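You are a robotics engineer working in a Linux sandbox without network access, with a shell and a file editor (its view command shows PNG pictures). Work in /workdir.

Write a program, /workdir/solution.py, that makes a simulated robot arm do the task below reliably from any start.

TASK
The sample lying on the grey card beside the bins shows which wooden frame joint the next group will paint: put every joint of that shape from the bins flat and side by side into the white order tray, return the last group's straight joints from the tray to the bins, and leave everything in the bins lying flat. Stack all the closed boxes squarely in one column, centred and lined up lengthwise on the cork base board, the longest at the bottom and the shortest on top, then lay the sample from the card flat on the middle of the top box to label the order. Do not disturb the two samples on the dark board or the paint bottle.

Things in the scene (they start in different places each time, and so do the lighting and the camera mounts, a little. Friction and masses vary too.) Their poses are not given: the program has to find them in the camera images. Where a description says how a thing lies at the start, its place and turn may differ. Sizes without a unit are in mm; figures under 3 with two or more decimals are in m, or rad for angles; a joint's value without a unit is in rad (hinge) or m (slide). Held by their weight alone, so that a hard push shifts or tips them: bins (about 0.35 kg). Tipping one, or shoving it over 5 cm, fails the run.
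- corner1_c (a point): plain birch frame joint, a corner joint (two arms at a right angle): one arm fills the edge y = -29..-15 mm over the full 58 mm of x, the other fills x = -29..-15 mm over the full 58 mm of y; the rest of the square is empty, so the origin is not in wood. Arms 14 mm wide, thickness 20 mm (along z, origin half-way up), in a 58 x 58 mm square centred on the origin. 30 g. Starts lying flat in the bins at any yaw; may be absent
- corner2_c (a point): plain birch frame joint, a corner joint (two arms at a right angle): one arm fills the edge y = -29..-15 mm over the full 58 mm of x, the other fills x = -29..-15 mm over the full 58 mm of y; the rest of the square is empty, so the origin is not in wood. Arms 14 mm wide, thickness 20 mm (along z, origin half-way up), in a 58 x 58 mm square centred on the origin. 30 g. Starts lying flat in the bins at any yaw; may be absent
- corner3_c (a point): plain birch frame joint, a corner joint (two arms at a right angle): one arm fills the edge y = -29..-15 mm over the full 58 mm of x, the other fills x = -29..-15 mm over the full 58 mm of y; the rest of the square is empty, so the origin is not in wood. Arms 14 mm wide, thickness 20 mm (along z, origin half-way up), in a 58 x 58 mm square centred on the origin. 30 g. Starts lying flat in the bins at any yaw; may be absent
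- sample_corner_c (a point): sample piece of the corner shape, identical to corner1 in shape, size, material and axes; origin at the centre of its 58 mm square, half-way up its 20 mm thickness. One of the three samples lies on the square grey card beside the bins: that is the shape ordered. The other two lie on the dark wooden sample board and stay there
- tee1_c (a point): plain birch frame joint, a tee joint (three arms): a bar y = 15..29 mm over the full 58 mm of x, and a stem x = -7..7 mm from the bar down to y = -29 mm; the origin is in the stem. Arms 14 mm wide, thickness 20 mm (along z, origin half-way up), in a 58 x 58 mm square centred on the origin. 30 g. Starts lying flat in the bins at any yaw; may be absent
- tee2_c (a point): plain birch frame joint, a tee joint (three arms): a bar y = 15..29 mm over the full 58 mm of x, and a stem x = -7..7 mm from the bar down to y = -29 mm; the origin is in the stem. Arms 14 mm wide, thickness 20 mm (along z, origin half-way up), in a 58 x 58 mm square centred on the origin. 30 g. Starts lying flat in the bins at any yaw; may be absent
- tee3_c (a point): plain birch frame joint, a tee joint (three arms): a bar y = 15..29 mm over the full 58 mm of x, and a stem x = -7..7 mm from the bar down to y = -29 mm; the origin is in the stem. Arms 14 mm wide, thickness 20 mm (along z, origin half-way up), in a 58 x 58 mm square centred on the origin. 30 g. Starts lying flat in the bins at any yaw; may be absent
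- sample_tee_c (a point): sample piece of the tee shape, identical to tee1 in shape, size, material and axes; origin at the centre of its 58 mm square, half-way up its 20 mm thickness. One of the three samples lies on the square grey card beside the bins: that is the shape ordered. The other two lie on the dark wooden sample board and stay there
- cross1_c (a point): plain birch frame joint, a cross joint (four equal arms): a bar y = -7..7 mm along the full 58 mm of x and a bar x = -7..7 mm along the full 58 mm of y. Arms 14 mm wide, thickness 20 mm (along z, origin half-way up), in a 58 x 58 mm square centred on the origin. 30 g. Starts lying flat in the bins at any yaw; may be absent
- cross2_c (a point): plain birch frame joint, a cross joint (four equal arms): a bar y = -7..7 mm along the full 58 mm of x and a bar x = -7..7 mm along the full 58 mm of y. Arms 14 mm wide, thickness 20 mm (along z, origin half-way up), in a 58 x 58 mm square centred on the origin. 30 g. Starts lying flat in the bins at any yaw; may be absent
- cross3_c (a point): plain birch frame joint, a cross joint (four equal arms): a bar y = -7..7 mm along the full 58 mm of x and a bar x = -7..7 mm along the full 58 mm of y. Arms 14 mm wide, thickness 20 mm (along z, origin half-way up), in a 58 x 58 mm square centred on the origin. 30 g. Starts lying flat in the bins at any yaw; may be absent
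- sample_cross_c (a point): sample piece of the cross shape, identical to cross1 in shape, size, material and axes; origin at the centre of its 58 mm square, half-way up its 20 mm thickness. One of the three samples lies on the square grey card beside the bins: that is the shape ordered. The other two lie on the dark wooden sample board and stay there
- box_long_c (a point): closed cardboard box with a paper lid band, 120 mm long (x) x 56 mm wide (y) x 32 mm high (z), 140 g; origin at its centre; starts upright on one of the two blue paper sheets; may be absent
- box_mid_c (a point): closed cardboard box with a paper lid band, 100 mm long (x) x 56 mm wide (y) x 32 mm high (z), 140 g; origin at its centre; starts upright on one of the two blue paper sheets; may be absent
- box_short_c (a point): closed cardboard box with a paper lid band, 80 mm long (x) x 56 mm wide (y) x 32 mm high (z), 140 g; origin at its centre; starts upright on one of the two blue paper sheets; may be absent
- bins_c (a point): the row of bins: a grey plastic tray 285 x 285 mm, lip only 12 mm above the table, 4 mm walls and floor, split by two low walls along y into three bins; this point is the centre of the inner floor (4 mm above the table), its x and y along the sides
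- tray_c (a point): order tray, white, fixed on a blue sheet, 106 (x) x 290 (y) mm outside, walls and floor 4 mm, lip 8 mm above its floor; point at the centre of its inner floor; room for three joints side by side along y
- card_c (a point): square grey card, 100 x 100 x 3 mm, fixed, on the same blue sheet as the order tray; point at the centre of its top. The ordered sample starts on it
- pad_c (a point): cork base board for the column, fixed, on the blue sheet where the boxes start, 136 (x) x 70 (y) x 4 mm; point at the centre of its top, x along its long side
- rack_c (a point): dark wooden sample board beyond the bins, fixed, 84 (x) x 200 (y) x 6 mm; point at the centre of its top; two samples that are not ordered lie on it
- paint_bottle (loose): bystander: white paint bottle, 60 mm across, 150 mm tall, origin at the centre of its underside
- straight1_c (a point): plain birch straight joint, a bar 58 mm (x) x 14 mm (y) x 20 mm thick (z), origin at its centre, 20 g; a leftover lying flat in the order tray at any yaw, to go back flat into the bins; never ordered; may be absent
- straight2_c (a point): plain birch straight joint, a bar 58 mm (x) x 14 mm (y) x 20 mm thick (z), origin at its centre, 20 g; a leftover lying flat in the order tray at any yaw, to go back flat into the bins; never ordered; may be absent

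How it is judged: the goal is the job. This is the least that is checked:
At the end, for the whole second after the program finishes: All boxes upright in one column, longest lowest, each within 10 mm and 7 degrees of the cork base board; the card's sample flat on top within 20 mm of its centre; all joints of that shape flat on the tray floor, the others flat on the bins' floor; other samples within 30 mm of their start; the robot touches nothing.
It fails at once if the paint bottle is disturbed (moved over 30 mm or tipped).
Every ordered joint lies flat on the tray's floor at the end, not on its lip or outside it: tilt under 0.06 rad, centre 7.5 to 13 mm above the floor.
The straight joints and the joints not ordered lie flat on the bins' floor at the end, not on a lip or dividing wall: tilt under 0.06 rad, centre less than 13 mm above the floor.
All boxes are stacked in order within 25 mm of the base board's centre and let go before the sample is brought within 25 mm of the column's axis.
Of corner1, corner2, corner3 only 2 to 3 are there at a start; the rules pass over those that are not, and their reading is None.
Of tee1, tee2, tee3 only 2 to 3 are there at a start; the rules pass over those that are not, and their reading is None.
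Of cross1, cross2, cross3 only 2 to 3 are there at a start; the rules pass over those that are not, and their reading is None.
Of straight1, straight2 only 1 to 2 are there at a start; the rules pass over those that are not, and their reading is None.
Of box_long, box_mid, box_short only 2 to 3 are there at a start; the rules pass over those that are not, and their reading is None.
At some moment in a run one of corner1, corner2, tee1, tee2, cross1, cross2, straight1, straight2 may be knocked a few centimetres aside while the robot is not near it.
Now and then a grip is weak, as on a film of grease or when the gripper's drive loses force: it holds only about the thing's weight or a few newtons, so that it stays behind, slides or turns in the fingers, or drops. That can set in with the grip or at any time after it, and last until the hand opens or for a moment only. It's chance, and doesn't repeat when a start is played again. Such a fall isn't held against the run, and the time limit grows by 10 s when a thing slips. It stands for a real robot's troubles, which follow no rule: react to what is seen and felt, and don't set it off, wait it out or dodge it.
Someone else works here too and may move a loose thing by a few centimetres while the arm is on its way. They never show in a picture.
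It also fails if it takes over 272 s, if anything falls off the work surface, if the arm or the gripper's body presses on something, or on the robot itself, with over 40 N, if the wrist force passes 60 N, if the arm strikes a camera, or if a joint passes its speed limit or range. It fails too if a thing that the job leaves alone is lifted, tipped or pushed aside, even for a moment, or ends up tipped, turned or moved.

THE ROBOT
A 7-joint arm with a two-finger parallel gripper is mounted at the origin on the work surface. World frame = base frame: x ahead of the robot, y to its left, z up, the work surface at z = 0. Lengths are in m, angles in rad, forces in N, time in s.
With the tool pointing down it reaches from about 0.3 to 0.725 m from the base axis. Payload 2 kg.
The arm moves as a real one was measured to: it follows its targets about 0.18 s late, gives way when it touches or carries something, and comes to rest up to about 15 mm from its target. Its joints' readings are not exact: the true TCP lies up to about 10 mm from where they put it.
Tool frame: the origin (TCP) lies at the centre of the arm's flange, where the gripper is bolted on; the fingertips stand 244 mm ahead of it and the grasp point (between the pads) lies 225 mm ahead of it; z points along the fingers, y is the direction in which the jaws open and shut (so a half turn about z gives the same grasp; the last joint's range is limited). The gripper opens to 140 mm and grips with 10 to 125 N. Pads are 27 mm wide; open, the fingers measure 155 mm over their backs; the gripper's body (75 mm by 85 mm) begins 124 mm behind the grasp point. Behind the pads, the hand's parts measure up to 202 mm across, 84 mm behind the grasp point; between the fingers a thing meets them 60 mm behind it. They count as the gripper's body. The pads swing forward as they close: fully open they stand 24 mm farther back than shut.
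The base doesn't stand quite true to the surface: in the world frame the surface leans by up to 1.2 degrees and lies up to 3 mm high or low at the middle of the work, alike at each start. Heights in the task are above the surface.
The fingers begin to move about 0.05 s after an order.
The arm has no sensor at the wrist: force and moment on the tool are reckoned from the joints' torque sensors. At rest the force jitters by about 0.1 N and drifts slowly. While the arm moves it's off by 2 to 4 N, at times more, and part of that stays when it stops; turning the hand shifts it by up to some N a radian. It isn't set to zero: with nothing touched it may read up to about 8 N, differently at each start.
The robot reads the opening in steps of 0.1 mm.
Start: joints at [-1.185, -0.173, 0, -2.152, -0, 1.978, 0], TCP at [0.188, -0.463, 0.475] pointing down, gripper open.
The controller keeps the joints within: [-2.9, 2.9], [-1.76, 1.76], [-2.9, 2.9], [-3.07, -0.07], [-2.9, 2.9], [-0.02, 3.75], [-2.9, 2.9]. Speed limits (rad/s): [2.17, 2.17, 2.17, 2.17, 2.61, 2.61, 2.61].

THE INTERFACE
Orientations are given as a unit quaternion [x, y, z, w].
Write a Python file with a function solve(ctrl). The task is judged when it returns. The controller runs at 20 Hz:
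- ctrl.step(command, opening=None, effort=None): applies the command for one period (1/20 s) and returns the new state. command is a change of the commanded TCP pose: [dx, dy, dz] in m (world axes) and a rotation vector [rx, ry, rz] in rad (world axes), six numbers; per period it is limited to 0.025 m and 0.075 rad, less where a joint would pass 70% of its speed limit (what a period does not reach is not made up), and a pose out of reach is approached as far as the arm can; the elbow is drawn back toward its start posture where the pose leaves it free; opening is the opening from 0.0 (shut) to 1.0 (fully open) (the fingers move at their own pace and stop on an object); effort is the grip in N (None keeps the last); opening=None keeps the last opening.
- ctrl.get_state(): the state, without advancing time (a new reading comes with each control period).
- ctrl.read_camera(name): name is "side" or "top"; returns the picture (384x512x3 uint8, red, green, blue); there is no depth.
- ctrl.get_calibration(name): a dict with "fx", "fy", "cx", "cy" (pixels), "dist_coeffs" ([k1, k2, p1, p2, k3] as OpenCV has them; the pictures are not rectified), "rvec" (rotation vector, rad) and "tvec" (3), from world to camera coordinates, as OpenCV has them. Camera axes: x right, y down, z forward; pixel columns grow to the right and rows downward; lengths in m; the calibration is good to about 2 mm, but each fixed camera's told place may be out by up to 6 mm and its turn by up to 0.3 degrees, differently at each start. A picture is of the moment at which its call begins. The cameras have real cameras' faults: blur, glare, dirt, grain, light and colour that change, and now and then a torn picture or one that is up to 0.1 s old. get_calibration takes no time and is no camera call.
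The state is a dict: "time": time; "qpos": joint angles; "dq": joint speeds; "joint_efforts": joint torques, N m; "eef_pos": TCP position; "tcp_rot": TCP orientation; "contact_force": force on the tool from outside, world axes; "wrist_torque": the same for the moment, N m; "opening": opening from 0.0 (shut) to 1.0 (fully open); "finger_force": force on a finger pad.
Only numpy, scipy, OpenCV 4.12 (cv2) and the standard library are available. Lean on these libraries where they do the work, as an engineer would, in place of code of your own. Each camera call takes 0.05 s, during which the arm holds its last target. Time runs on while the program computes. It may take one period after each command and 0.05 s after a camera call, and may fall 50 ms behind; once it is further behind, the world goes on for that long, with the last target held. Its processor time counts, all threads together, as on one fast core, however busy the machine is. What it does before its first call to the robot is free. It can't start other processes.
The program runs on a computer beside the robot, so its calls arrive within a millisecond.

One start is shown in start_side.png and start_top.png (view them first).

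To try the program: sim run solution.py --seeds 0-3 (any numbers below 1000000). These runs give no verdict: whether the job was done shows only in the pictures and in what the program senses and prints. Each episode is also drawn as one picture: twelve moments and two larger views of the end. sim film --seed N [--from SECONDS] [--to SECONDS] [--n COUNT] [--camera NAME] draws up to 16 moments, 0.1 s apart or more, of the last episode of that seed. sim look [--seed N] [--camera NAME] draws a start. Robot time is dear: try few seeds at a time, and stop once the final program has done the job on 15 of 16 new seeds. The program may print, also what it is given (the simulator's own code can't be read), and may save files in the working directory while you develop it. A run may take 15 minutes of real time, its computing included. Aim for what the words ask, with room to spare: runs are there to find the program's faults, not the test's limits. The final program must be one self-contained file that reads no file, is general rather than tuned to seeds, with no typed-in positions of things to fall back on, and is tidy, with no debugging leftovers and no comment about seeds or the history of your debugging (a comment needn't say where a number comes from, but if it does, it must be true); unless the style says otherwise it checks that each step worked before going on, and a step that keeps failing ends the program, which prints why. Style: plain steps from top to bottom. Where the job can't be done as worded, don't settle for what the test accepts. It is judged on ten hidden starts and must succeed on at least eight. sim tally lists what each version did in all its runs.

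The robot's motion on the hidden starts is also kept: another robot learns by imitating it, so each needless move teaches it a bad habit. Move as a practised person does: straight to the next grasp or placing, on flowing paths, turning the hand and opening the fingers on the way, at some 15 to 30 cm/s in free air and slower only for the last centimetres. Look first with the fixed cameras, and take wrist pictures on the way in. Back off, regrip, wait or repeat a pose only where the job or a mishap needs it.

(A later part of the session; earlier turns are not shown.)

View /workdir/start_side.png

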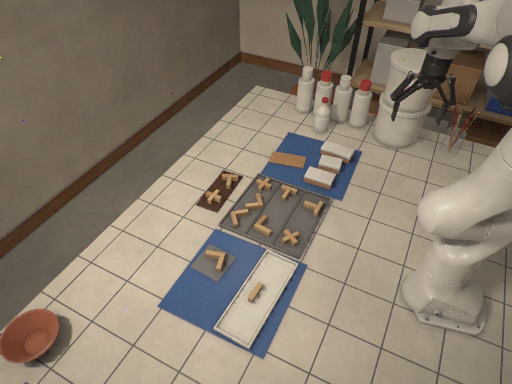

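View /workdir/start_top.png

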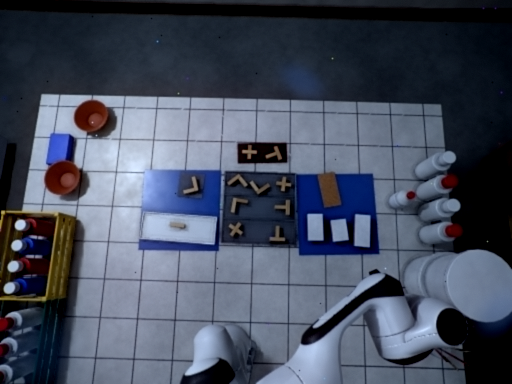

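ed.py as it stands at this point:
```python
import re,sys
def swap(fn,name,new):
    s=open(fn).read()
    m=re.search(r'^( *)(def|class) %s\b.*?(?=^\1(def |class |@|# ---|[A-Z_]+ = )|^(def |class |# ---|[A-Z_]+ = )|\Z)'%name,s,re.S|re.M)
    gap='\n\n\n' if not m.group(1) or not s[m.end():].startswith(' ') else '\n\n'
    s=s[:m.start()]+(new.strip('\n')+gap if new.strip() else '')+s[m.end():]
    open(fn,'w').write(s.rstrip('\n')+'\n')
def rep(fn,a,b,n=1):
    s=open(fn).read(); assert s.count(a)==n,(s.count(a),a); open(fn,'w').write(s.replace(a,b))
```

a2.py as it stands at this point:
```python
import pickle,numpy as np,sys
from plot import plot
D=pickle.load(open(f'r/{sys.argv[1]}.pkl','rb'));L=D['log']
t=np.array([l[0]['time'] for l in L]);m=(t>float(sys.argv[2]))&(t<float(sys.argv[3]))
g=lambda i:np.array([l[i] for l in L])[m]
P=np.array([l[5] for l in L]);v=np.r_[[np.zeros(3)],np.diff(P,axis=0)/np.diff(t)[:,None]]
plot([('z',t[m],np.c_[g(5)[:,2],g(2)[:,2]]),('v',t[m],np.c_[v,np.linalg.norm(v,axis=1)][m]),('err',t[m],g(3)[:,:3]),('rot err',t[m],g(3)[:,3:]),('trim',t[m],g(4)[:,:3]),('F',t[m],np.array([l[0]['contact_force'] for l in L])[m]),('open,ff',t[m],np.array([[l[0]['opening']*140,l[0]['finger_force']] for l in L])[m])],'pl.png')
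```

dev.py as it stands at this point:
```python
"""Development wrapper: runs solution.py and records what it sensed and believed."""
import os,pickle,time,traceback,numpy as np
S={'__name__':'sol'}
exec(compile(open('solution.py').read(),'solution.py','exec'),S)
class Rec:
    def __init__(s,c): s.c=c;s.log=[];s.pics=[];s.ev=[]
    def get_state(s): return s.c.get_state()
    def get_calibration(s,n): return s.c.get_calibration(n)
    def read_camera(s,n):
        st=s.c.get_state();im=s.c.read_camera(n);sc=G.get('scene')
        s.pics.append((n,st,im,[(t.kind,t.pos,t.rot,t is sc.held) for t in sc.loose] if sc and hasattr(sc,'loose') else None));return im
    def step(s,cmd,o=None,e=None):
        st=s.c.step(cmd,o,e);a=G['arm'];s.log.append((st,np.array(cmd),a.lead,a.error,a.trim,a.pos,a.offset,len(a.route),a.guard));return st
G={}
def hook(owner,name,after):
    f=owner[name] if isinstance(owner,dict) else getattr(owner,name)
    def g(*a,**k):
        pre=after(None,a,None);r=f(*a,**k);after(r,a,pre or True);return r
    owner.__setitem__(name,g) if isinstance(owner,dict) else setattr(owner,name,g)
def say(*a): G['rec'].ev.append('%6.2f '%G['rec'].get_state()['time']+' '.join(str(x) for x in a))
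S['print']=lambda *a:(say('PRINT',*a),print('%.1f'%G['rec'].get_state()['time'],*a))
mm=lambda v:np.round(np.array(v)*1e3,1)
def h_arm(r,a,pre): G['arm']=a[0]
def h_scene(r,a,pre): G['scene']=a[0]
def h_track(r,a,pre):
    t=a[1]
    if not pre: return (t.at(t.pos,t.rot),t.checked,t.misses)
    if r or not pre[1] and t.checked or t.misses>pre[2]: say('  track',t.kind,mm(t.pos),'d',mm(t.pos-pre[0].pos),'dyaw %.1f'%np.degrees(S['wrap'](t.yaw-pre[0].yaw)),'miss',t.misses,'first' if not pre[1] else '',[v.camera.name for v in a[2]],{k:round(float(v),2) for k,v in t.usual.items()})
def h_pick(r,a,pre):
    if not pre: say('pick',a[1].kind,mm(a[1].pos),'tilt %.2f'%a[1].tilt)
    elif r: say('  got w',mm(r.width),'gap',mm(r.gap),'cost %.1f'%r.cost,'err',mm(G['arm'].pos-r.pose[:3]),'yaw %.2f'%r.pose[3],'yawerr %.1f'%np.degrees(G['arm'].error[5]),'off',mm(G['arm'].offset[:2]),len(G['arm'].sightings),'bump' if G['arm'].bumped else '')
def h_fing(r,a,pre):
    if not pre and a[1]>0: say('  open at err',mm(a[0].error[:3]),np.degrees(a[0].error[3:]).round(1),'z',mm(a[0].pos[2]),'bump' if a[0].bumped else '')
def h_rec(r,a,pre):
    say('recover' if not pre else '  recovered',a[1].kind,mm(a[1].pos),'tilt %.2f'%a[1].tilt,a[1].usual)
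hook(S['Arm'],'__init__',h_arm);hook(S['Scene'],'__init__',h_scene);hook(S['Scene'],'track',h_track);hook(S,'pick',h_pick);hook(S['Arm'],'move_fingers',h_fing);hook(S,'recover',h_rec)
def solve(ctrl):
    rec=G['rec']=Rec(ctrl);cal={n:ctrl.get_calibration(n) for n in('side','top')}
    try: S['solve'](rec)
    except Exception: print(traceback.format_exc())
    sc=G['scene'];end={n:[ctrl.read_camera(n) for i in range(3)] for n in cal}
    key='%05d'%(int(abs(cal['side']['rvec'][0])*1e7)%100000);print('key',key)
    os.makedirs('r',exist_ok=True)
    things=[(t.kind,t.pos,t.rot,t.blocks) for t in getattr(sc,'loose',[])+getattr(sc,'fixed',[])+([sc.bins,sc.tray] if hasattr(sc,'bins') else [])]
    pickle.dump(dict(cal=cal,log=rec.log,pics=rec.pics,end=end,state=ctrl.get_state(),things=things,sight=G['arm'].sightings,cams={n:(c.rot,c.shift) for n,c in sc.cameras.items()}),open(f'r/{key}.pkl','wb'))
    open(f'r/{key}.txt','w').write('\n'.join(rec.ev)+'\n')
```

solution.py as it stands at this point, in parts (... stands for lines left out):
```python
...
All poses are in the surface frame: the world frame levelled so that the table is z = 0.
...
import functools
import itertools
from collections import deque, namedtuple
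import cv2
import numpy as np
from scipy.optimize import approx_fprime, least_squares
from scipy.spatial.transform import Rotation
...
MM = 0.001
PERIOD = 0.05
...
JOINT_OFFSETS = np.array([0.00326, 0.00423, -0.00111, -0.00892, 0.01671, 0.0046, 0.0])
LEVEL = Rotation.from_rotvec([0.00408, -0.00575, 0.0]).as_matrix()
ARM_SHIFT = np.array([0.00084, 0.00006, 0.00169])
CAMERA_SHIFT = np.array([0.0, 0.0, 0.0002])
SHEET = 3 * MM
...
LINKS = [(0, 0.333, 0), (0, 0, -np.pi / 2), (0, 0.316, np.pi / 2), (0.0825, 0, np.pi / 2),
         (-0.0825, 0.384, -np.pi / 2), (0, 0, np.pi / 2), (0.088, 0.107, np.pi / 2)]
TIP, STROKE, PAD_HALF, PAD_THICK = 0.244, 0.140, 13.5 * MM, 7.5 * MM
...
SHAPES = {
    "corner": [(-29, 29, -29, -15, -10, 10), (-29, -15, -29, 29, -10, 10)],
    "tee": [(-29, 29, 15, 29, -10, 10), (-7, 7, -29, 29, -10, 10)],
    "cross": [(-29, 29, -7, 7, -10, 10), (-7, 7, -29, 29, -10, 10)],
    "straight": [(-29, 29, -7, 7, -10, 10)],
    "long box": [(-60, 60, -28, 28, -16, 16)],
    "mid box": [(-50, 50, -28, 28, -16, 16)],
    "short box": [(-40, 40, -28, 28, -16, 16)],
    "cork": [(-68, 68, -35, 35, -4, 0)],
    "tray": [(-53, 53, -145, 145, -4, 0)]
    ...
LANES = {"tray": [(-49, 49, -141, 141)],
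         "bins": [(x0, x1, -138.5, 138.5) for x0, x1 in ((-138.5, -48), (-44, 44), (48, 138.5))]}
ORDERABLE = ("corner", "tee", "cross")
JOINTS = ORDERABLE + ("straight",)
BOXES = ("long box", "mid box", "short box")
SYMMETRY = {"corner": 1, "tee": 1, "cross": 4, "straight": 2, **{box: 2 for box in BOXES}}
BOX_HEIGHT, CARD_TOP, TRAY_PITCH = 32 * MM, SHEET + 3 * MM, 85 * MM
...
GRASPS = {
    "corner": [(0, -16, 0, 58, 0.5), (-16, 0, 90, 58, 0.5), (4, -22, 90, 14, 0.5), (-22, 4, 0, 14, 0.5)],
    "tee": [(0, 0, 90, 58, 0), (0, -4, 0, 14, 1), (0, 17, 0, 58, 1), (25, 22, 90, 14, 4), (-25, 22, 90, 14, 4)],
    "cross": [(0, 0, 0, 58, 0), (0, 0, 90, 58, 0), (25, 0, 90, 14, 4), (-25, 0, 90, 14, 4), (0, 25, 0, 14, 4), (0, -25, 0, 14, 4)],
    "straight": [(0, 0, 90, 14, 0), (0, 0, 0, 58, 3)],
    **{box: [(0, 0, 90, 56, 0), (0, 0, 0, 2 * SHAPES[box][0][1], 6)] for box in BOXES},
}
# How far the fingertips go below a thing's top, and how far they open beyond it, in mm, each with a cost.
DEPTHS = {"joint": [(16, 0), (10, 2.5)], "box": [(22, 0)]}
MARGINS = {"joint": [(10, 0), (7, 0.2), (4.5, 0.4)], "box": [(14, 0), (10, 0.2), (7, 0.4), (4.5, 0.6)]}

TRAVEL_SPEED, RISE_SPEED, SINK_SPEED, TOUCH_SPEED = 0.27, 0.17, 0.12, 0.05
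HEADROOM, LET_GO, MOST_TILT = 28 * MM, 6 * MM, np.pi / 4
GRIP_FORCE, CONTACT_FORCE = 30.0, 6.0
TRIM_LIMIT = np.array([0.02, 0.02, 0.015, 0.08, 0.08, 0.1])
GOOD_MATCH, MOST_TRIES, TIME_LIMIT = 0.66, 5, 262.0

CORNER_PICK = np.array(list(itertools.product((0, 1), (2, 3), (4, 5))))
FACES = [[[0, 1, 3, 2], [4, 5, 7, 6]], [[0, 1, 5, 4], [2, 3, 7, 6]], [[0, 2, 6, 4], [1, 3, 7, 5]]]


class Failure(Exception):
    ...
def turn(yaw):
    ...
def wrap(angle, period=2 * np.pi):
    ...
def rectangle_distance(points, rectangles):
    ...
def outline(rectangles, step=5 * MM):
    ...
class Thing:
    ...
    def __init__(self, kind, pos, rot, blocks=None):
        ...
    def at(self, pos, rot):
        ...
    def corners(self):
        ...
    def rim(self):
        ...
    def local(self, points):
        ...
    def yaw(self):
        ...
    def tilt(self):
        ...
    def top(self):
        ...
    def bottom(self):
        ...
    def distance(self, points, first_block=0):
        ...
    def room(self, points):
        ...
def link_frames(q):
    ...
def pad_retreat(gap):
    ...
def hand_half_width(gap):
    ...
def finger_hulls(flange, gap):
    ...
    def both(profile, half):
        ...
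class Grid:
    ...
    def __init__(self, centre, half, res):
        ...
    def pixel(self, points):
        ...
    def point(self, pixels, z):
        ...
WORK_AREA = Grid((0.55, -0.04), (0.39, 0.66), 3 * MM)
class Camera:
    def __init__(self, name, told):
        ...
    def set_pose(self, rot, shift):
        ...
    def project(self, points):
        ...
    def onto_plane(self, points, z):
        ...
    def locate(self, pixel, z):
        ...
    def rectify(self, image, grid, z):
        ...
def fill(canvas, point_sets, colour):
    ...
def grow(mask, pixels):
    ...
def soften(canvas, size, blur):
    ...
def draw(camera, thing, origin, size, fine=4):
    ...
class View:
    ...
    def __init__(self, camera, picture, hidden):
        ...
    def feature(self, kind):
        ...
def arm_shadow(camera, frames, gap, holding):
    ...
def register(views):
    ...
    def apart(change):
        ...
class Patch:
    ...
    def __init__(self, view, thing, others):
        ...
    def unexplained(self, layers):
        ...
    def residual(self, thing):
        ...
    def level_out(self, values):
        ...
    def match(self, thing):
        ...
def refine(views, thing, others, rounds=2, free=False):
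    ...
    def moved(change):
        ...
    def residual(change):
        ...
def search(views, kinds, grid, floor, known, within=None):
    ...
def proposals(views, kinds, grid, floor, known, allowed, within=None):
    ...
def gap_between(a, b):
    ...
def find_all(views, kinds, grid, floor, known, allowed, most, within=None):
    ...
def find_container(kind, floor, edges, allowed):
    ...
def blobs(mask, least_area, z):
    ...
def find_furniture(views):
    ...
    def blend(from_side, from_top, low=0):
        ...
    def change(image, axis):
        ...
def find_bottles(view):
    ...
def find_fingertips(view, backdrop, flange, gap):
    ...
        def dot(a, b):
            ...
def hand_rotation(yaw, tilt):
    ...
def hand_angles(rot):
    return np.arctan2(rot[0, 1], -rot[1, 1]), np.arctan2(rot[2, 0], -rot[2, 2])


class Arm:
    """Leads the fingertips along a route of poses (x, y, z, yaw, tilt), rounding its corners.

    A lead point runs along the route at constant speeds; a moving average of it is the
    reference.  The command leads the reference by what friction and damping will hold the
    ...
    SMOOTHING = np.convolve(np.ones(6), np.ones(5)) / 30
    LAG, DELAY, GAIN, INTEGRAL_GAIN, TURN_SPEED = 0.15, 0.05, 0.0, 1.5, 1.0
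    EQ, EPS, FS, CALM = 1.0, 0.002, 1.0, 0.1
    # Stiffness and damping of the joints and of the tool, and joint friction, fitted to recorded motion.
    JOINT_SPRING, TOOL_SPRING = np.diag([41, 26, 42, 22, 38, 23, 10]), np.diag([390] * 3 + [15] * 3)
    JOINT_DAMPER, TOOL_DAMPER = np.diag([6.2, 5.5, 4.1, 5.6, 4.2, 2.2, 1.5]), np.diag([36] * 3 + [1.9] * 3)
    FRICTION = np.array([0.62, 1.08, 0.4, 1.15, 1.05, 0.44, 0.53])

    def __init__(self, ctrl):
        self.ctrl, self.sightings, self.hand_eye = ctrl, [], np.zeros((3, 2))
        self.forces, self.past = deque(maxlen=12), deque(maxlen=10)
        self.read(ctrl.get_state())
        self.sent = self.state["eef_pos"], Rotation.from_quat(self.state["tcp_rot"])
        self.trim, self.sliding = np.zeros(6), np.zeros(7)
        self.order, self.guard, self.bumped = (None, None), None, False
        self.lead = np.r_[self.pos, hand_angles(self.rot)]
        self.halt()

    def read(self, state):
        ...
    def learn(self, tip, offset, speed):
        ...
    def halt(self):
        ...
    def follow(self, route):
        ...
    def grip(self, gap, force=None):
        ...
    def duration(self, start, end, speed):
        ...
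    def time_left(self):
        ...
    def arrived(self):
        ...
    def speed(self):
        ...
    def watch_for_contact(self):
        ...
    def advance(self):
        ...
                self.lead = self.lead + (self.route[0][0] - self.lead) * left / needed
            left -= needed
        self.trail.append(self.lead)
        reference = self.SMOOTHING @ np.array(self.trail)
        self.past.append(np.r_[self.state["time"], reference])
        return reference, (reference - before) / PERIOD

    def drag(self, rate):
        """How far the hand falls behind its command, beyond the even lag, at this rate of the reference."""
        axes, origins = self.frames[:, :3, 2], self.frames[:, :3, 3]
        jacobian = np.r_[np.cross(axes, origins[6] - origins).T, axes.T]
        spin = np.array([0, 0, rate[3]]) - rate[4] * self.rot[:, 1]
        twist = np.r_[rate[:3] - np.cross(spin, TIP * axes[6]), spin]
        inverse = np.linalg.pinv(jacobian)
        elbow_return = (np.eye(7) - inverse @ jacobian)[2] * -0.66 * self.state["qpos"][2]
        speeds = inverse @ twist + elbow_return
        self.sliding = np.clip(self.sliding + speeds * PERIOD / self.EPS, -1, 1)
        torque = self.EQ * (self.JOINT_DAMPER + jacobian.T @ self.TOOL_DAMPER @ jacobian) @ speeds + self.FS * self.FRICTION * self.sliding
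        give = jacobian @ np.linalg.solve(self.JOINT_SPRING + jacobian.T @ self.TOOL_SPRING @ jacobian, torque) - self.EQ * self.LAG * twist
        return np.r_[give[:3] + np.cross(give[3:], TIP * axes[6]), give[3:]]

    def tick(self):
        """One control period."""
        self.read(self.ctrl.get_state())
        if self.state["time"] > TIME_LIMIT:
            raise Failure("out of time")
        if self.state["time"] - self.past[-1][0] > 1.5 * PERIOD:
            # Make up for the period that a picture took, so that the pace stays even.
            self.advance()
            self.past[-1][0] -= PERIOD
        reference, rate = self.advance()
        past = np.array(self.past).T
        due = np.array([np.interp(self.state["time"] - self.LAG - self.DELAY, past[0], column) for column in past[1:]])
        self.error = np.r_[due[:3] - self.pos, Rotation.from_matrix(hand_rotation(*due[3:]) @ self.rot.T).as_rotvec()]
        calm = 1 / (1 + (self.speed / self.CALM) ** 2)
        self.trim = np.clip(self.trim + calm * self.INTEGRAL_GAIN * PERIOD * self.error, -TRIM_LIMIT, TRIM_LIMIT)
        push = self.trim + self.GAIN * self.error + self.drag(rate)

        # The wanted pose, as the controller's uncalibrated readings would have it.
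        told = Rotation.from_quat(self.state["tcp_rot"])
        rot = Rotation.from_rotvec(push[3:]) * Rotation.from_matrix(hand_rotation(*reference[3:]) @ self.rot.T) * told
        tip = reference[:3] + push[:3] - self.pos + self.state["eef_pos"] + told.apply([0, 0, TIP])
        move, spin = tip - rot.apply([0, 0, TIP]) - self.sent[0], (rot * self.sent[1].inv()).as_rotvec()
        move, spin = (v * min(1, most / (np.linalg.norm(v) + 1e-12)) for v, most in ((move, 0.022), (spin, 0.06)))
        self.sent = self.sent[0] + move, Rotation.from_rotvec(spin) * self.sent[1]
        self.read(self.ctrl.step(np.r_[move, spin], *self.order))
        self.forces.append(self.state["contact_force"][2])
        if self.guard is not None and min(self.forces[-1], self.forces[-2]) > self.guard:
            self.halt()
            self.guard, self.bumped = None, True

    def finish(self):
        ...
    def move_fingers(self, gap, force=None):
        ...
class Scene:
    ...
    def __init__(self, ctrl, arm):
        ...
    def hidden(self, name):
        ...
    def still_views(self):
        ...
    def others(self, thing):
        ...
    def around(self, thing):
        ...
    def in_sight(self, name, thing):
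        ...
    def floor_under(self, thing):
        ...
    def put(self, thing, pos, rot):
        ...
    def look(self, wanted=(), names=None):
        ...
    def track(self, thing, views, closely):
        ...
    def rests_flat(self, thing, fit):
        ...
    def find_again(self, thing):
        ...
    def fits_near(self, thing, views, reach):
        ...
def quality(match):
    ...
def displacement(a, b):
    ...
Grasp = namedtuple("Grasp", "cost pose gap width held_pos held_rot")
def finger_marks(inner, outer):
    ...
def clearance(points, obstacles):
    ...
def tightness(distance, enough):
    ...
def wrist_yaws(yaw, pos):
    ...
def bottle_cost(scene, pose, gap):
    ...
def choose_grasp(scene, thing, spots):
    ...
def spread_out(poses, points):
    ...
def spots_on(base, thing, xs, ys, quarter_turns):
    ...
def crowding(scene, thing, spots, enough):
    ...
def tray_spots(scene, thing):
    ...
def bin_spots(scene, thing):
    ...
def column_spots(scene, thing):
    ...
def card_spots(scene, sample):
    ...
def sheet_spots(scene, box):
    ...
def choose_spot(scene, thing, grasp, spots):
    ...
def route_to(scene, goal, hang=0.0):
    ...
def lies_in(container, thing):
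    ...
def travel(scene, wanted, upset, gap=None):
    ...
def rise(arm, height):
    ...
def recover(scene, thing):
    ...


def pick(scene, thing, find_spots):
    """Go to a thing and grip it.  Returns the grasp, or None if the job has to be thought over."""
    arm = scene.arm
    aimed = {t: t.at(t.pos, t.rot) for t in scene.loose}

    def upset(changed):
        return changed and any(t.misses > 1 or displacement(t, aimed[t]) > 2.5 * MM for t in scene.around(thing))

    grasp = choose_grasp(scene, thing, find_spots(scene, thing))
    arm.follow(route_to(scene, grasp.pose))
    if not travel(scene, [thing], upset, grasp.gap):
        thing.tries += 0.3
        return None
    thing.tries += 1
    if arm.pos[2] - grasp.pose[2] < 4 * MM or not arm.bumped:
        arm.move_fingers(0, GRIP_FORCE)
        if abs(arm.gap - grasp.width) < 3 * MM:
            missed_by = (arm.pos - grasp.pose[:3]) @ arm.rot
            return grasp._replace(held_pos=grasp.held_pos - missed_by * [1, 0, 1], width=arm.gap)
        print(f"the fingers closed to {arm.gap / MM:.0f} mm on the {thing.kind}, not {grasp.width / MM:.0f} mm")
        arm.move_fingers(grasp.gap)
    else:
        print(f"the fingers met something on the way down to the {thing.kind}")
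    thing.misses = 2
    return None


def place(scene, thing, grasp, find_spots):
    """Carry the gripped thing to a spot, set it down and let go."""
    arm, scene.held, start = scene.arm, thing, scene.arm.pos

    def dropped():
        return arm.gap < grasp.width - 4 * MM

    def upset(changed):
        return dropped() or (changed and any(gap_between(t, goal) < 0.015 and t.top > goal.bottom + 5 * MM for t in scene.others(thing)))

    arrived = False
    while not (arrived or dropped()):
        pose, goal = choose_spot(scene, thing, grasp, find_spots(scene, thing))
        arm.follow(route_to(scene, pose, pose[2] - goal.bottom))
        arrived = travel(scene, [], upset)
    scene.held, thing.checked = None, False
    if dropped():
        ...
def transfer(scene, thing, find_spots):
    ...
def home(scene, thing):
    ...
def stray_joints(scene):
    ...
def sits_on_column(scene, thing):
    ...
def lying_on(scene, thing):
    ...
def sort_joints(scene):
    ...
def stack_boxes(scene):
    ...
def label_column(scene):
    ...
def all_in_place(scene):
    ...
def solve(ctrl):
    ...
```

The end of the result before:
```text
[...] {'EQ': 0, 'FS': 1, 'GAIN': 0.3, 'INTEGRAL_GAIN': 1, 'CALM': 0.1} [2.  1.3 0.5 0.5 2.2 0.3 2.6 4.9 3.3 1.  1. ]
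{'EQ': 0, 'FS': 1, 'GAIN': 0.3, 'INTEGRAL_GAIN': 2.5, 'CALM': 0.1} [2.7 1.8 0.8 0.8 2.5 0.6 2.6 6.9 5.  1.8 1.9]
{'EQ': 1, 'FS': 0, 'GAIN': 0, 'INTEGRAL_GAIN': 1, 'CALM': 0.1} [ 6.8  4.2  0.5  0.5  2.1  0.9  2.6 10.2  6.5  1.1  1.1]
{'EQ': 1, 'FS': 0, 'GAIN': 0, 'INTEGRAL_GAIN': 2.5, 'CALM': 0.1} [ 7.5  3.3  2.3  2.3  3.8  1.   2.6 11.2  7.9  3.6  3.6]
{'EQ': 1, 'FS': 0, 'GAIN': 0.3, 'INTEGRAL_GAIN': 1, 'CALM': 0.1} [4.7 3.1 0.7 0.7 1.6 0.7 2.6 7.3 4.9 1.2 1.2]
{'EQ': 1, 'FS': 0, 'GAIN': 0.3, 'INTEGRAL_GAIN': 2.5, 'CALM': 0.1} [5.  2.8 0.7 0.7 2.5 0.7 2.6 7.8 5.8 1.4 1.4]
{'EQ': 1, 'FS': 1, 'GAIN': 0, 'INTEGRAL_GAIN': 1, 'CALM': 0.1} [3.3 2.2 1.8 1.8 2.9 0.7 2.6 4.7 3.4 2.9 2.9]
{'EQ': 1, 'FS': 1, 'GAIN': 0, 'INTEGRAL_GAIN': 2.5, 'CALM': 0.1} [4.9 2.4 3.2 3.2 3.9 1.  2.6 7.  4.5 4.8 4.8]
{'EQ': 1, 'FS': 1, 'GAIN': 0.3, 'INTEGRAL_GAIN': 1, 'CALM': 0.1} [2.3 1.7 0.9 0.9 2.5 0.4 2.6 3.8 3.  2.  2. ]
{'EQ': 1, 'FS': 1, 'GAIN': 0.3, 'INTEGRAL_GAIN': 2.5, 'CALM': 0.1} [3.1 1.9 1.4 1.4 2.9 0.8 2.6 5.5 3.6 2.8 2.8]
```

```bash
cd /workdir; export OPENBLAS_NUM_THREADS=1; python3 tune.py "dict(EQ=[0],FS=[1],GAIN=[.3,.6,.9],INTEGRAL_GAIN=[.5,1.2],CALM=[.04,.1],LAG=[.13,.16])"; python3 tune.py "dict(EQ=[0],FS=[.8,1,1.15],GAIN=[.6],INTEGRAL_GAIN=[1],CALM=[.04],LAG=[.15],EPS=[.0005,.002,.005])"
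```

```text
entry final_xy final_z min_z touch_cm/s yaw_deg T | max
{'EQ': 0, 'FS': 1, 'GAIN': 0.3, 'INTEGRAL_GAIN': 0.5, 'CALM': 0.04, 'LAG': 0.13} [1.7 1.  0.3 0.3 1.9 0.2 2.6 3.2 2.3 0.8 0.8]
{'EQ': 0, 'FS': 1, 'GAIN': 0.3, 'INTEGRAL_GAIN': 0.5, 'CALM': 0.04, 'LAG': 0.16} [1.5 1.  0.2 0.2 1.9 0.2 2.6 2.9 2.3 0.6 0.6]
{'EQ': 0, 'FS': 1, 'GAIN': 0.3, 'INTEGRAL_GAIN': 0.5, 'CALM': 0.1, 'LAG': 0.13} [1.9 1.2 0.6 0.6 2.1 0.3 2.6 4.1 2.9 1.2 1.2]
{'EQ': 0, 'FS': 1, 'GAIN': 0.3, 'INTEGRAL_GAIN': 0.5, 'CALM': 0.1, 'LAG': 0.16} [1.7 1.  0.4 0.4 2.1 0.2 2.6 3.6 2.5 0.7 0.7]
{'EQ': 0, 'FS': 1, 'GAIN': 0.3, 'INTEGRAL_GAIN': 1.2, 'CALM': 0.04, 'LAG': 0.13} [1.8 1.1 0.3 0.3 1.9 0.2 2.6 3.7 2.3 1.  1. ]
{'EQ': 0, 'FS': 1, 'GAIN': 0.3, 'INTEGRAL_GAIN': 1.2, 'CALM': 0.04, 'LAG': 0.16} [1.6 1.  0.2 0.2 1.9 0.2 2.6 3.4 2.2 0.6 0.6]
{'EQ': 0, 'FS': 1, 'GAIN': 0.3, 'INTEGRAL_GAIN': 1.2, 'CALM': 0.1, 'LAG': 0.13} [2.3 1.7 0.7 0.7 2.2 0.5 2.6 5.8 4.2 1.6 1.6]
{'EQ': 0, 'FS': 1, 'GAIN': 0.3, 'INTEGRAL_GAIN': 1.2, 'CALM': 0.1, 'LAG': 0.16} [2.  1.2 0.4 0.4 2.2 0.3 2.6 4.9 3.3 1.  1. ]
{'EQ': 0, 'FS': 1, 'GAIN': 0.6, 'INTEGRAL_GAIN': 0.5, 'CALM': 0.04, 'LAG': 0.13} [1.8 0.9 0.4 0.4 1.5 0.1 2.6 3.  2.  1.1 1.1]
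{'EQ': 0, 'FS': 1, 'GAIN': 0.6, 'INTEGRAL_GAIN': 0.5, 'CALM': 0.04, 'LAG': 0.16} [1.5 0.9 0.4 0.4 1.6 0.1 2.6 2.8 2.  0.9 0.9]
{'EQ': 0, 'FS': 1, 'GAIN': 0.6, 'INTEGRAL_GAIN': 0.5, 'CALM': 0.1, 'LAG': 0.13} [1.9 1.1 0.5 0.5 1.6 0.2 2.6 3.7 2.4 1.2 1.2]
{'EQ': 0, 'FS': 1, 'GAIN': 0.6, 'INTEGRAL_GAIN': 0.5, 'CALM': 0.1, 'LAG': 0.16} [1.6 0.9 0.4 0.4 1.6 0.2 2.6 3.2 2.1 0.9 0.9]
{'EQ': 0, 'FS': 1, 'GAIN': 0.6, 'INTEGRAL_GAIN': 1.2, 'CALM': 0.04, 'LAG': 0.13} [1.9 1.  0.5 0.5 1.5 0.2 2.6 3.3 1.9 1.  1. ]
{'EQ': 0, 'FS': 1, 'GAIN': 0.6, 'INTEGRAL_GAIN': 1.2, 'CALM': 0.04, 'LAG': 0.16} [1.6 1.  0.4 0.4 1.6 0.1 2.6 3.  1.8 0.7 0.7]
{'EQ': 0, 'FS': 1, 'GAIN': 0.6, 'INTEGRAL_GAIN': 1.2, 'CALM': 0.1, 'LAG': 0.13} [2.2 1.3 0.5 0.5 1.7 0.4 2.6 4.8 3.1 1.4 1.4]
{'EQ': 0, 'FS': 1, 'GAIN': 0.6, 'INTEGRAL_GAIN': 1.2, 'CALM': 0.1, 'LAG': 0.16} [1.8 1.  0.4 0.4 1.6 0.2 2.6 4.  2.5 0.8 0.8]
{'EQ': 0, 'FS': 1, 'GAIN': 0.9, 'INTEGRAL_GAIN': 0.5, 'CALM': 0.04, 'LAG': 0.13} [1.9 0.9 0.7 0.7 2.2 0.1 2.6 3.5 1.9 1.6 1.6]
{'EQ': 0, 'FS': 1, 'GAIN': 0.9, 'INTEGRAL_GAIN': 0.5, 'CALM': 0.04, 'LAG': 0.16} [1.4 0.8 0.6 0.6 1.8 0.1 2.6 2.9 1.8 1.4 1.4]
{'EQ': 0, 'FS': 1, 'GAIN': 0.9, 'INTEGRAL_GAIN': 0.5, 'CALM': 0.1, 'LAG': 0.13} [2.  1.  0.9 0.9 2.2 0.2 2.6 3.5 2.1 1.8 1.8]
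{'EQ': 0, 'FS': 1, 'GAIN': 0.9, 'INTEGRAL_GAIN': 0.5, 'CALM': 0.1, 'LAG': 0.16} [1.5 0.9 0.6 0.6 1.8 0.1 2.6 2.9 1.8 1.5 1.5]
{'EQ': 0, 'FS': 1, 'GAIN': 0.9, 'INTEGRAL_GAIN': 1.2, 'CALM': 0.04, 'LAG': 0.13} [1.9 0.9 0.8 0.8 2.2 0.2 2.6 3.7 1.6 1.7 1.7]
{'EQ': 0, 'FS': 1, 'GAIN': 0.9, 'INTEGRAL_GAIN': 1.2, 'CALM': 0.04, 'LAG': 0.16} [1.5 0.8 0.6 0.6 1.8 0.1 2.6 3.1 1.6 1.3 1.4]
{'EQ': 0, 'FS': 1, 'GAIN': 0.9, 'INTEGRAL_GAIN': 1.2, 'CALM': 0.1, 'LAG': 0.13} [2.2 1.1 0.9 0.9 2.2 0.3 2.6 4.1 2.4 2.  2. ]
{'EQ': 0, 'FS': 1, 'GAIN': 0.9, 'INTEGRAL_GAIN': 1.2, 'CALM': 0.1, 'LAG': 0.16} [1.7 0.9 0.7 0.7 1.8 0.2 2.6 3.5 2.  1.5 1.5]
entry final_xy final_z min_z touch_cm/s yaw_deg T | max
{'EQ': 0, 'FS': 0.8, 'GAIN': 0.6, 'INTEGRAL_GAIN': 1, 'CALM': 0.04, 'LAG': 0.15, 'EPS': 0.0005} [1.8 1.1 0.5 0.5 1.6 0.2 2.6 2.8 1.9 0.8 0.8]
{'EQ': 0, 'FS': 0.8, 'GAIN': 0.6, 'INTEGRAL_GAIN': 1, 'CALM': 0.04, 'LAG': 0.15, 'EPS': 0.002} [1.7 1.1 0.5 0.5 1.5 0.2 2.6 3.1 1.8 0.8 0.8]
{'EQ': 0, 'FS': 0.8, 'GAIN': 0.6, 'INTEGRAL_GAIN': 1, 'CALM': 0.04, 'LAG': 0.15, 'EPS': 0.005} [1.6 0.8 0.5 0.5 1.4 0.2 2.6 2.8 1.8 0.7 0.7]
{'EQ': 0, 'FS': 1, 'GAIN': 0.6, 'INTEGRAL_GAIN': 1, 'CALM': 0.04, 'LAG': 0.15, 'EPS': 0.0005} [1.6 0.9 0.4 0.4 1.6 0.1 2.6 2.7 1.7 1.1 1.1]
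{'EQ': 0, 'FS': 1, 'GAIN': 0.6, 'INTEGRAL_GAIN': 1, 'CALM': 0.04, 'LAG': 0.15, 'EPS': 0.002} [1.6 1.  0.4 0.4 1.5 0.1 2.6 3.  1.9 0.9 0.9]
{'EQ': 0, 'FS': 1, 'GAIN': 0.6, 'INTEGRAL_GAIN': 1, 'CALM': 0.04, 'LAG': 0.15, 'EPS': 0.005} [1.8 0.7 0.4 0.4 1.4 0.1 2.6 3.  2.  0.6 0.6]
{'EQ': 0, 'FS': 1.15, 'GAIN': 0.6, 'INTEGRAL_GAIN': 1, 'CALM': 0.04, 'LAG': 0.15, 'EPS': 0.0005} [1.5 0.8 0.5 0.5 1.8 0.2 2.6 2.4 1.7 1.4 1.4]
{'EQ': 0, 'FS': 1.15, 'GAIN': 0.6, 'INTEGRAL_GAIN': 1, 'CALM': 0.04, 'LAG': 0.15, 'EPS': 0.002} [1.7 0.9 0.5 0.5 1.7 0.2 2.6 3.2 2.  1.1 1.1]
{'EQ': 0, 'FS': 1.15, 'GAIN': 0.6, 'INTEGRAL_GAIN': 1, 'CALM': 0.04, 'LAG': 0.15, 'EPS': 0.005} [2.1 0.7 0.4 0.4 1.4 0.2 2.6 3.2 2.1 0.9 0.9]
```

```bash
cd /workdir; cat > e1.py <<'E'
from ed import *
f='solution.py'
s=open(f).read();a=s.index("    reference.  The command leads");b=s.index("    def __init__(self, ctrl):\n        self.ctrl, self.sightings")
s=s[:a]+'''    reference.  The command leads the reference by what friction will hold the arm back, and
    gentle feedback on the joint readings takes out the rest.
    """
    SMOOTHING = np.convolve(np.ones(6), np.ones(5)) / 30
    LAG, GAIN, INTEGRAL_GAIN, TURN_SPEED = 0.21, 0.45, 1.0, 1.0
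    # Stiffness of the joints and of the tool, and joint friction, fitted to recorded motion.
    JOINT_SPRING, TOOL_SPRING = np.diag([41, 26, 42, 22, 38, 23, 10]), np.diag([390] * 3 + [15] * 3)
    FRICTION = np.array([0.62, 1.08, 0.4, 1.15, 1.05, 0.44, 0.53])

'''+s[b:]
open(f,'w').write(s)
swap(f,'drag','''
    def drag(self, rate):
        """How far friction holds the hand back when the reference moves at this rate."""
        axes, origins = self.frames[:, :3, 2], self.frames[:, :3, 3]
        jacobian = np.r_[np.cross(axes, origins[6] - origins).T, axes.T]
        inverse = np.linalg.pinv(jacobian)
        spin = np.array([0, 0, rate[3]]) - rate[4] * self.rot[:, 1]
        elbow_return = -0.66 * self.state["qpos"][2] * (np.eye(7) - inverse @ jacobian)[2]
        speeds = inverse @ np.r_[rate[:3] - np.cross(spin, TIP * axes[6]), spin] + elbow_return
        self.sliding = np.clip(self.sliding + speeds * PERIOD / 0.003, -1, 1)
        stiffness = self.JOINT_SPRING + jacobian.T @ self.TOOL_SPRING @ jacobian
        give = jacobian @ np.linalg.solve(stiffness, self.FRICTION * self.sliding)
        return np.r_[give[:3] + np.cross(give[3:], TIP * axes[6]), give[3:]]
''')
rep(f," - self.LAG - self.DELAY"," - self.LAG");rep(f,"self.speed / self.CALM","self.speed / 0.04")
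rep(f,"TRIM_LIMIT = np.array([0.02, 0.02, 0.015, 0.08, 0.08, 0.1])","TRIM_LIMIT = np.array([0.008] * 3 + [0.04] * 3)")
rep(f,'''    def upset(changed):
        return changed and any(t.misses > 1 or displacement(t, aimed[t]) > 2.5 * MM for t in scene.around(thing))

    grasp = choose_grasp(scene, thing, find_spots(scene, thing))
''','''    stacked = [box for box in scene.boxes if sits_on_column(scene, box)]
    grasp = choose_grasp(scene, thing, find_spots(scene, thing))
    fingers = spread_out(grasp.pose[None], finger_marks(grasp.width, grasp.gap))[0]

    def upset(changed):
        return changed and any(
            t.misses > 1 or (t in stacked and not sits_on_column(scene, t))
            or (displacement(t, aimed[t]) > 2.5 * MM and (t is thing or t.distance(fingers).min() < 4 * MM))
            for t in scene.around(thing))

''')
rep(f,"    aimed = {t: t.at(t.pos, t.rot) for t in scene.loose}\n\n","    aimed = {t: t.at(t.pos, t.rot) for t in scene.loose}\n")
rep(f,"if abs(arm.gap - grasp.width) < 3 * MM:","if abs(arm.gap + SQUEEZE - grasp.width) < 2.5 * MM:")
rep(f,"[1, 0, 1], width=arm.gap)","[1, 0, 1])")
rep(f,"return arm.gap < grasp.width - 4 * MM","return arm.gap + SQUEEZE < grasp.width - 4 * MM")
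rep(f,"GRIP_FORCE, CONTACT_FORCE = 30.0, 6.0","GRIP_FORCE, SQUEEZE, CONTACT_FORCE = 30.0, 1.5 * MM, 6.0")
rep('dev.py',"'got w',mm(r.width)" if 0 else "'  got w',mm(r.width)","'  got w',mm(G['arm'].gap)")
E
python3 e1.py; cat > go.sh <<'E'
#!/bin/bash
# run the recording wrapper and name the records by seed
sim run dev.py --seeds $1 > last.txt; cat last.txt | grep -v -e '^  printed' -e ' key '
python3 - <<'P'
import re,os
for m in re.finditer(r'seed (\d+): .*?key (\d+)',open('last.txt').read(),re.S):
    for e in('pkl','txt'): os.replace(f'r/{m[2]}.{e}',f'r/s{m[1]}.{e}')
P
E
chmod +x go.sh; ./go.sh 2-3; cat r/s2.txt r/s3.txt; python3 a2.py s2 0 28
```

View /workdir/pl.png

```text
seed 2: ran (41.76 s, 0.96 s of it while the program computed)
  peaks (forces smoothed over 0.04 s; joint_speed as a share of its limit): {'wrist_N': 6.16, 'joint_speed': 0.49}
    1.2 ordered: corner
    40.1 done: everything is in its place
seed 3: ran (60.82 s, 1.52 s of it while the program computed)
  peaks (forces smoothed over 0.04 s; joint_speed as a share of its limit): {'wrist_N': 6.89, 'joint_speed': 0.53}; upsets: ['straight1 knocked at 33.3 s']
    1.2 ordered: cross
    59.1 stopped: the short box cannot be found
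seed 2 drawn, picture: /workdir/pics/film_43_2.png
seed 3 drawn, picture: /workdir/pics/film_43_3.png
2 run
  1.19 PRINT ordered: corner
  1.19 pick straight [ 392.8 -351.5   17. ] tilt 0.00
  3.54   got w 12.1 gap 34.0 cost 4.3 err [ 0.8  0.4 -0.6] yaw -1.43 yawerr 0.1 off [ 0. -0.] 2 
  6.54   open at err [-0.7 -0.7 -0.2] [-0.  -0.1 -0. ] z 13.6 
  6.79 pick corner [ 590.9 -131.5   14. ] tilt 0.00
  8.19   track straight [617.6 -66.9  14. ] d [8.9 1.3 0. ] dyaw -0.5 miss 0 first ['side'] {'side': 0.96, 'top': 0.9}
  8.99   got w 12.3 gap 34.0 cost 3.5 err [1.  0.2 0.9] yaw -0.63 yawerr 0.3 off [ 0. -0.] 2 
 11.54   open at err [0.  0.6 0.4] [ 0.1 -0.1  0. ] z 11.7 
 11.79 pick corner [427.8  -3.   14. ] tilt 0.00
 13.84   track corner [ 426.2 -312.7   17. ] d [4.7 1.1 0. ] dyaw -0.2 miss 0 first ['side', 'top'] {'side': 0.94, 'top': 0.91}
 14.54   got w 12.4 gap 28.0 cost 3.0 err [ 0.8  0.1 -0. ] yaw 0.23 yawerr 0.0 off [ 0.8 -0. ] 5 
 17.59   open at err [ 0.8  0.5 -0.5] [ 0.  -0.   0.1] z 11.4 
 17.84 pick long box [343.5 312.5  19. ] tilt 0.00
 20.69   track corner [ 417.6 -396.6   17. ] d [1.5 2.1 0. ] dyaw 2.4 miss 0 first ['side', 'top'] {'side': 0.94, 'top': 0.92}
 22.14   got w 54.6 gap 84.0 cost 0.6 err [ 0.6  0.4 -0. ] yaw 0.00 yawerr 0.1 off [ 1.2 -0. ] 7 
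 24.54   open at err [0.7 0.2 0.3] [-0.  -0.1 -0. ] z 14.5 
 24.79 pick mid box [365.  405.3  19. ] tilt 0.00
 25.64   track long box [532.6 395.3  23. ] d [ 4.3 -0.4  0. ] dyaw 2.2 miss 0 first ['side'] {'side': 0.9, 'top': 0.97}
 27.19   got w 54.6 gap 84.0 cost 0.8 err [1.2 0.3 1.1] yaw -0.03 yawerr 0.1 off [ 1.2 -0. ] 7 
 29.34   open at err [-0.9  1.9 -0. ] [ 0.1 -0.  -0.1] z 47.7 
 29.59 pick corner [ 567.7 -363.8   16. ] tilt 0.00
 30.59   track mid box [527.9 396.5  55. ] d [-0.4  0.7  0. ] dyaw 1.0 miss 0 first ['side'] {'side': 0.79, 'top': 0.96}
 34.04   got w 56.1 gap 78.0 cost 1.0 err [-0.3  0.6  2. ] yaw -0.07 yawerr 0.0 off [ 1.3 -0. ] 9 
 38.34   open at err [ 0.7 -1.2 -0.4] [-0.1  0.   0. ] z 79.2 
 39.79   track corner [525.6 399.8  81. ] d [-2.7  4.1  0. ] dyaw 0.7 miss 0 first ['side', 'top'] {'side': 0.89, 'top': 0.93}
 40.09 PRINT done: everything is in its place
  1.20 PRINT ordered: cross
  1.20 pick cross [420.5 -58.7  14. ] tilt 0.00
  4.40   got w 12.4 gap 34.0 cost 8.5 err [-0.9  0.3 -1.6] yaw -0.78 yawerr 0.1 off [0.2 0.3] 3 
  7.75   open at err [-0.7 -0.5  0. ] [ 0.  -0.2  0.1] z 9.2 
  8.00 pick straight [411.2 278.4  17. ] tilt 0.00
  9.40   track cross [419.  428.3  17. ] d [0.9 0.3 0. ] dyaw 0.2 miss 0 first ['side'] {'side': 0.88, 'top': 0.94}
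 10.90   got w 12.3 gap 34.0 cost 2.6 err [1.8 0.4 0.8] yaw 1.21 yawerr -0.1 off [0.7 0.3] 6 
 13.15   open at err [-0.4  0.4 -0.2] [ 0.1  0.  -0.2] z 9.0 
 13.40 pick cross [420.  115.7  14. ] tilt 0.00
 14.20   track straight [504.3 125.3  14. ] d [ 0.4 -0.2  0. ] dyaw 0.3 miss 0 first ['side'] {'side': 0.94, 'top': 0.9}
 16.90   got w 56.2 gap 72.0 cost 2.9 err [0.2 0.3 0.4] yaw -0.34 yawerr 0.8 off [ 1.3 -0.1] 8 
 19.35   open at err [ 0.7 -0.4 -0.1] [-0.   0.   0.2] z 13.2 
 19.60 pick long box [ 428.2 -458.4   19. ] tilt 0.00
 20.40   track cross [410.3 343.9  17. ] d [0.3 0.5 0. ] dyaw 0.7 miss 0 first ['side'] {'side': 0.87, 'top': 0.93}
 23.40   track long box [ 427.9 -453.5   19. ] d [-0.3  5.   0. ] dyaw 2.3 miss 0  ['side'] {'side': 0.91, 'top': 0.97}
 23.60 pick long box [ 427.9 -453.5   19. ] tilt 0.00
 25.45   got w 54.5 gap 76.0 cost 0.8 err [ 0.6 -1.4  2.5] yaw 0.08 yawerr 0.1 off [1.4 0. ] 11 
 27.80   open at err [ 0.5 -0.5  0.2] [ 0.  -0.1  0.1] z 17.1 
 28.05 pick short box [ 432.8 -369.5   19. ] tilt 0.00
 29.00   track long box [ 589.  -364.7   23. ] d [-0.1  3.7  0. ] dyaw 10.3 miss 0 first ['side'] {'side': 0.75, 'top': 0.97}
 29.25   track long box [ 588.3 -365.1   23. ] d [-0.7 -0.4  0. ] dyaw -4.7 miss 0  ['side'] {'side': 0.75, 'top': 0.97}
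 29.50 pick long box [ 588.3 -365.1   23. ] tilt 0.00
 31.85   got w 55.8 gap 84.0 cost 0.4 err [2.1 0.5 1.3] yaw -0.08 yawerr 0.1 off [ 1.4 -0. ] 12 
 33.55   open at err [ 0.1 -0.4 -0.2] [ 0.  -0.1  0.1] z 15.8 
 33.80 pick short box [ 432.8 -369.5   19. ] tilt 0.00
 34.75   track straight [492.  135.1  14. ] d [-12.3   9.8  -0. ] dyaw -14.8 miss 0  ['side'] {'side': 0.93, 'top': 0.9}
 34.80   track long box [ 588.7 -365.8   23. ] d [-0.5  2.5  0. ] dyaw -2.8 miss 0 first ['side'] {'side': 0.75, 'top': 0.97}
 36.15   got w 54.6 gap 84.0 cost 0.7 err [ 0.7 -1.8  1.1] yaw 0.08 yawerr 0.0 off [ 1.4 -0. ] 13 
 38.25   open at err [-0.9 -1.4  0.1] [-0.1 -0.   0.1] z 47.7 
 38.50 pick cross [585.8 328.7  16. ] tilt 0.00
 39.55   track short box [ 590.  -365.7   55. ] d [0.9 2.7 0. ] dyaw -0.5 miss 0 first ['side'] {'side': 0.75, 'top': 0.97}
 42.75   got w 56.1 gap 78.0 cost 0.6 err [ 0.2 -0.8  1.6] yaw -0.36 yawerr 0.0 off [ 1.3 -0.1] 15 
 46.85   open at err [ 0.5  1.  -0.3] [ 0.1 -0.1  0. ] z 78.6 
 48.60   track short box [ 590.  -365.7   55. ] d [0. 0. 0.] dyaw 0.0 miss 1  ['side', 'top'] {'side': 0.75, 'top': 0.97}
 48.65   track cross [ 590.5 -367.1   81. ] d [1.4 1.3 0. ] dyaw -0.3 miss 0 first ['side', 'top'] {'side': 0.82, 'top': 0.9}
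 49.25   track short box [ 590.  -365.7   55. ] d [0. 0. 0.] dyaw 0.0 miss 2  ['side', 'top'] {'side': 0.75, 'top': 0.97}
 49.30 recover short box [ 590.  -365.7   55. ] tilt 0.00 {'side': 0.75, 'top': np.float64(0.9739004207404536)}
 59.15 PRINT stopped: the short box cannot be found
```

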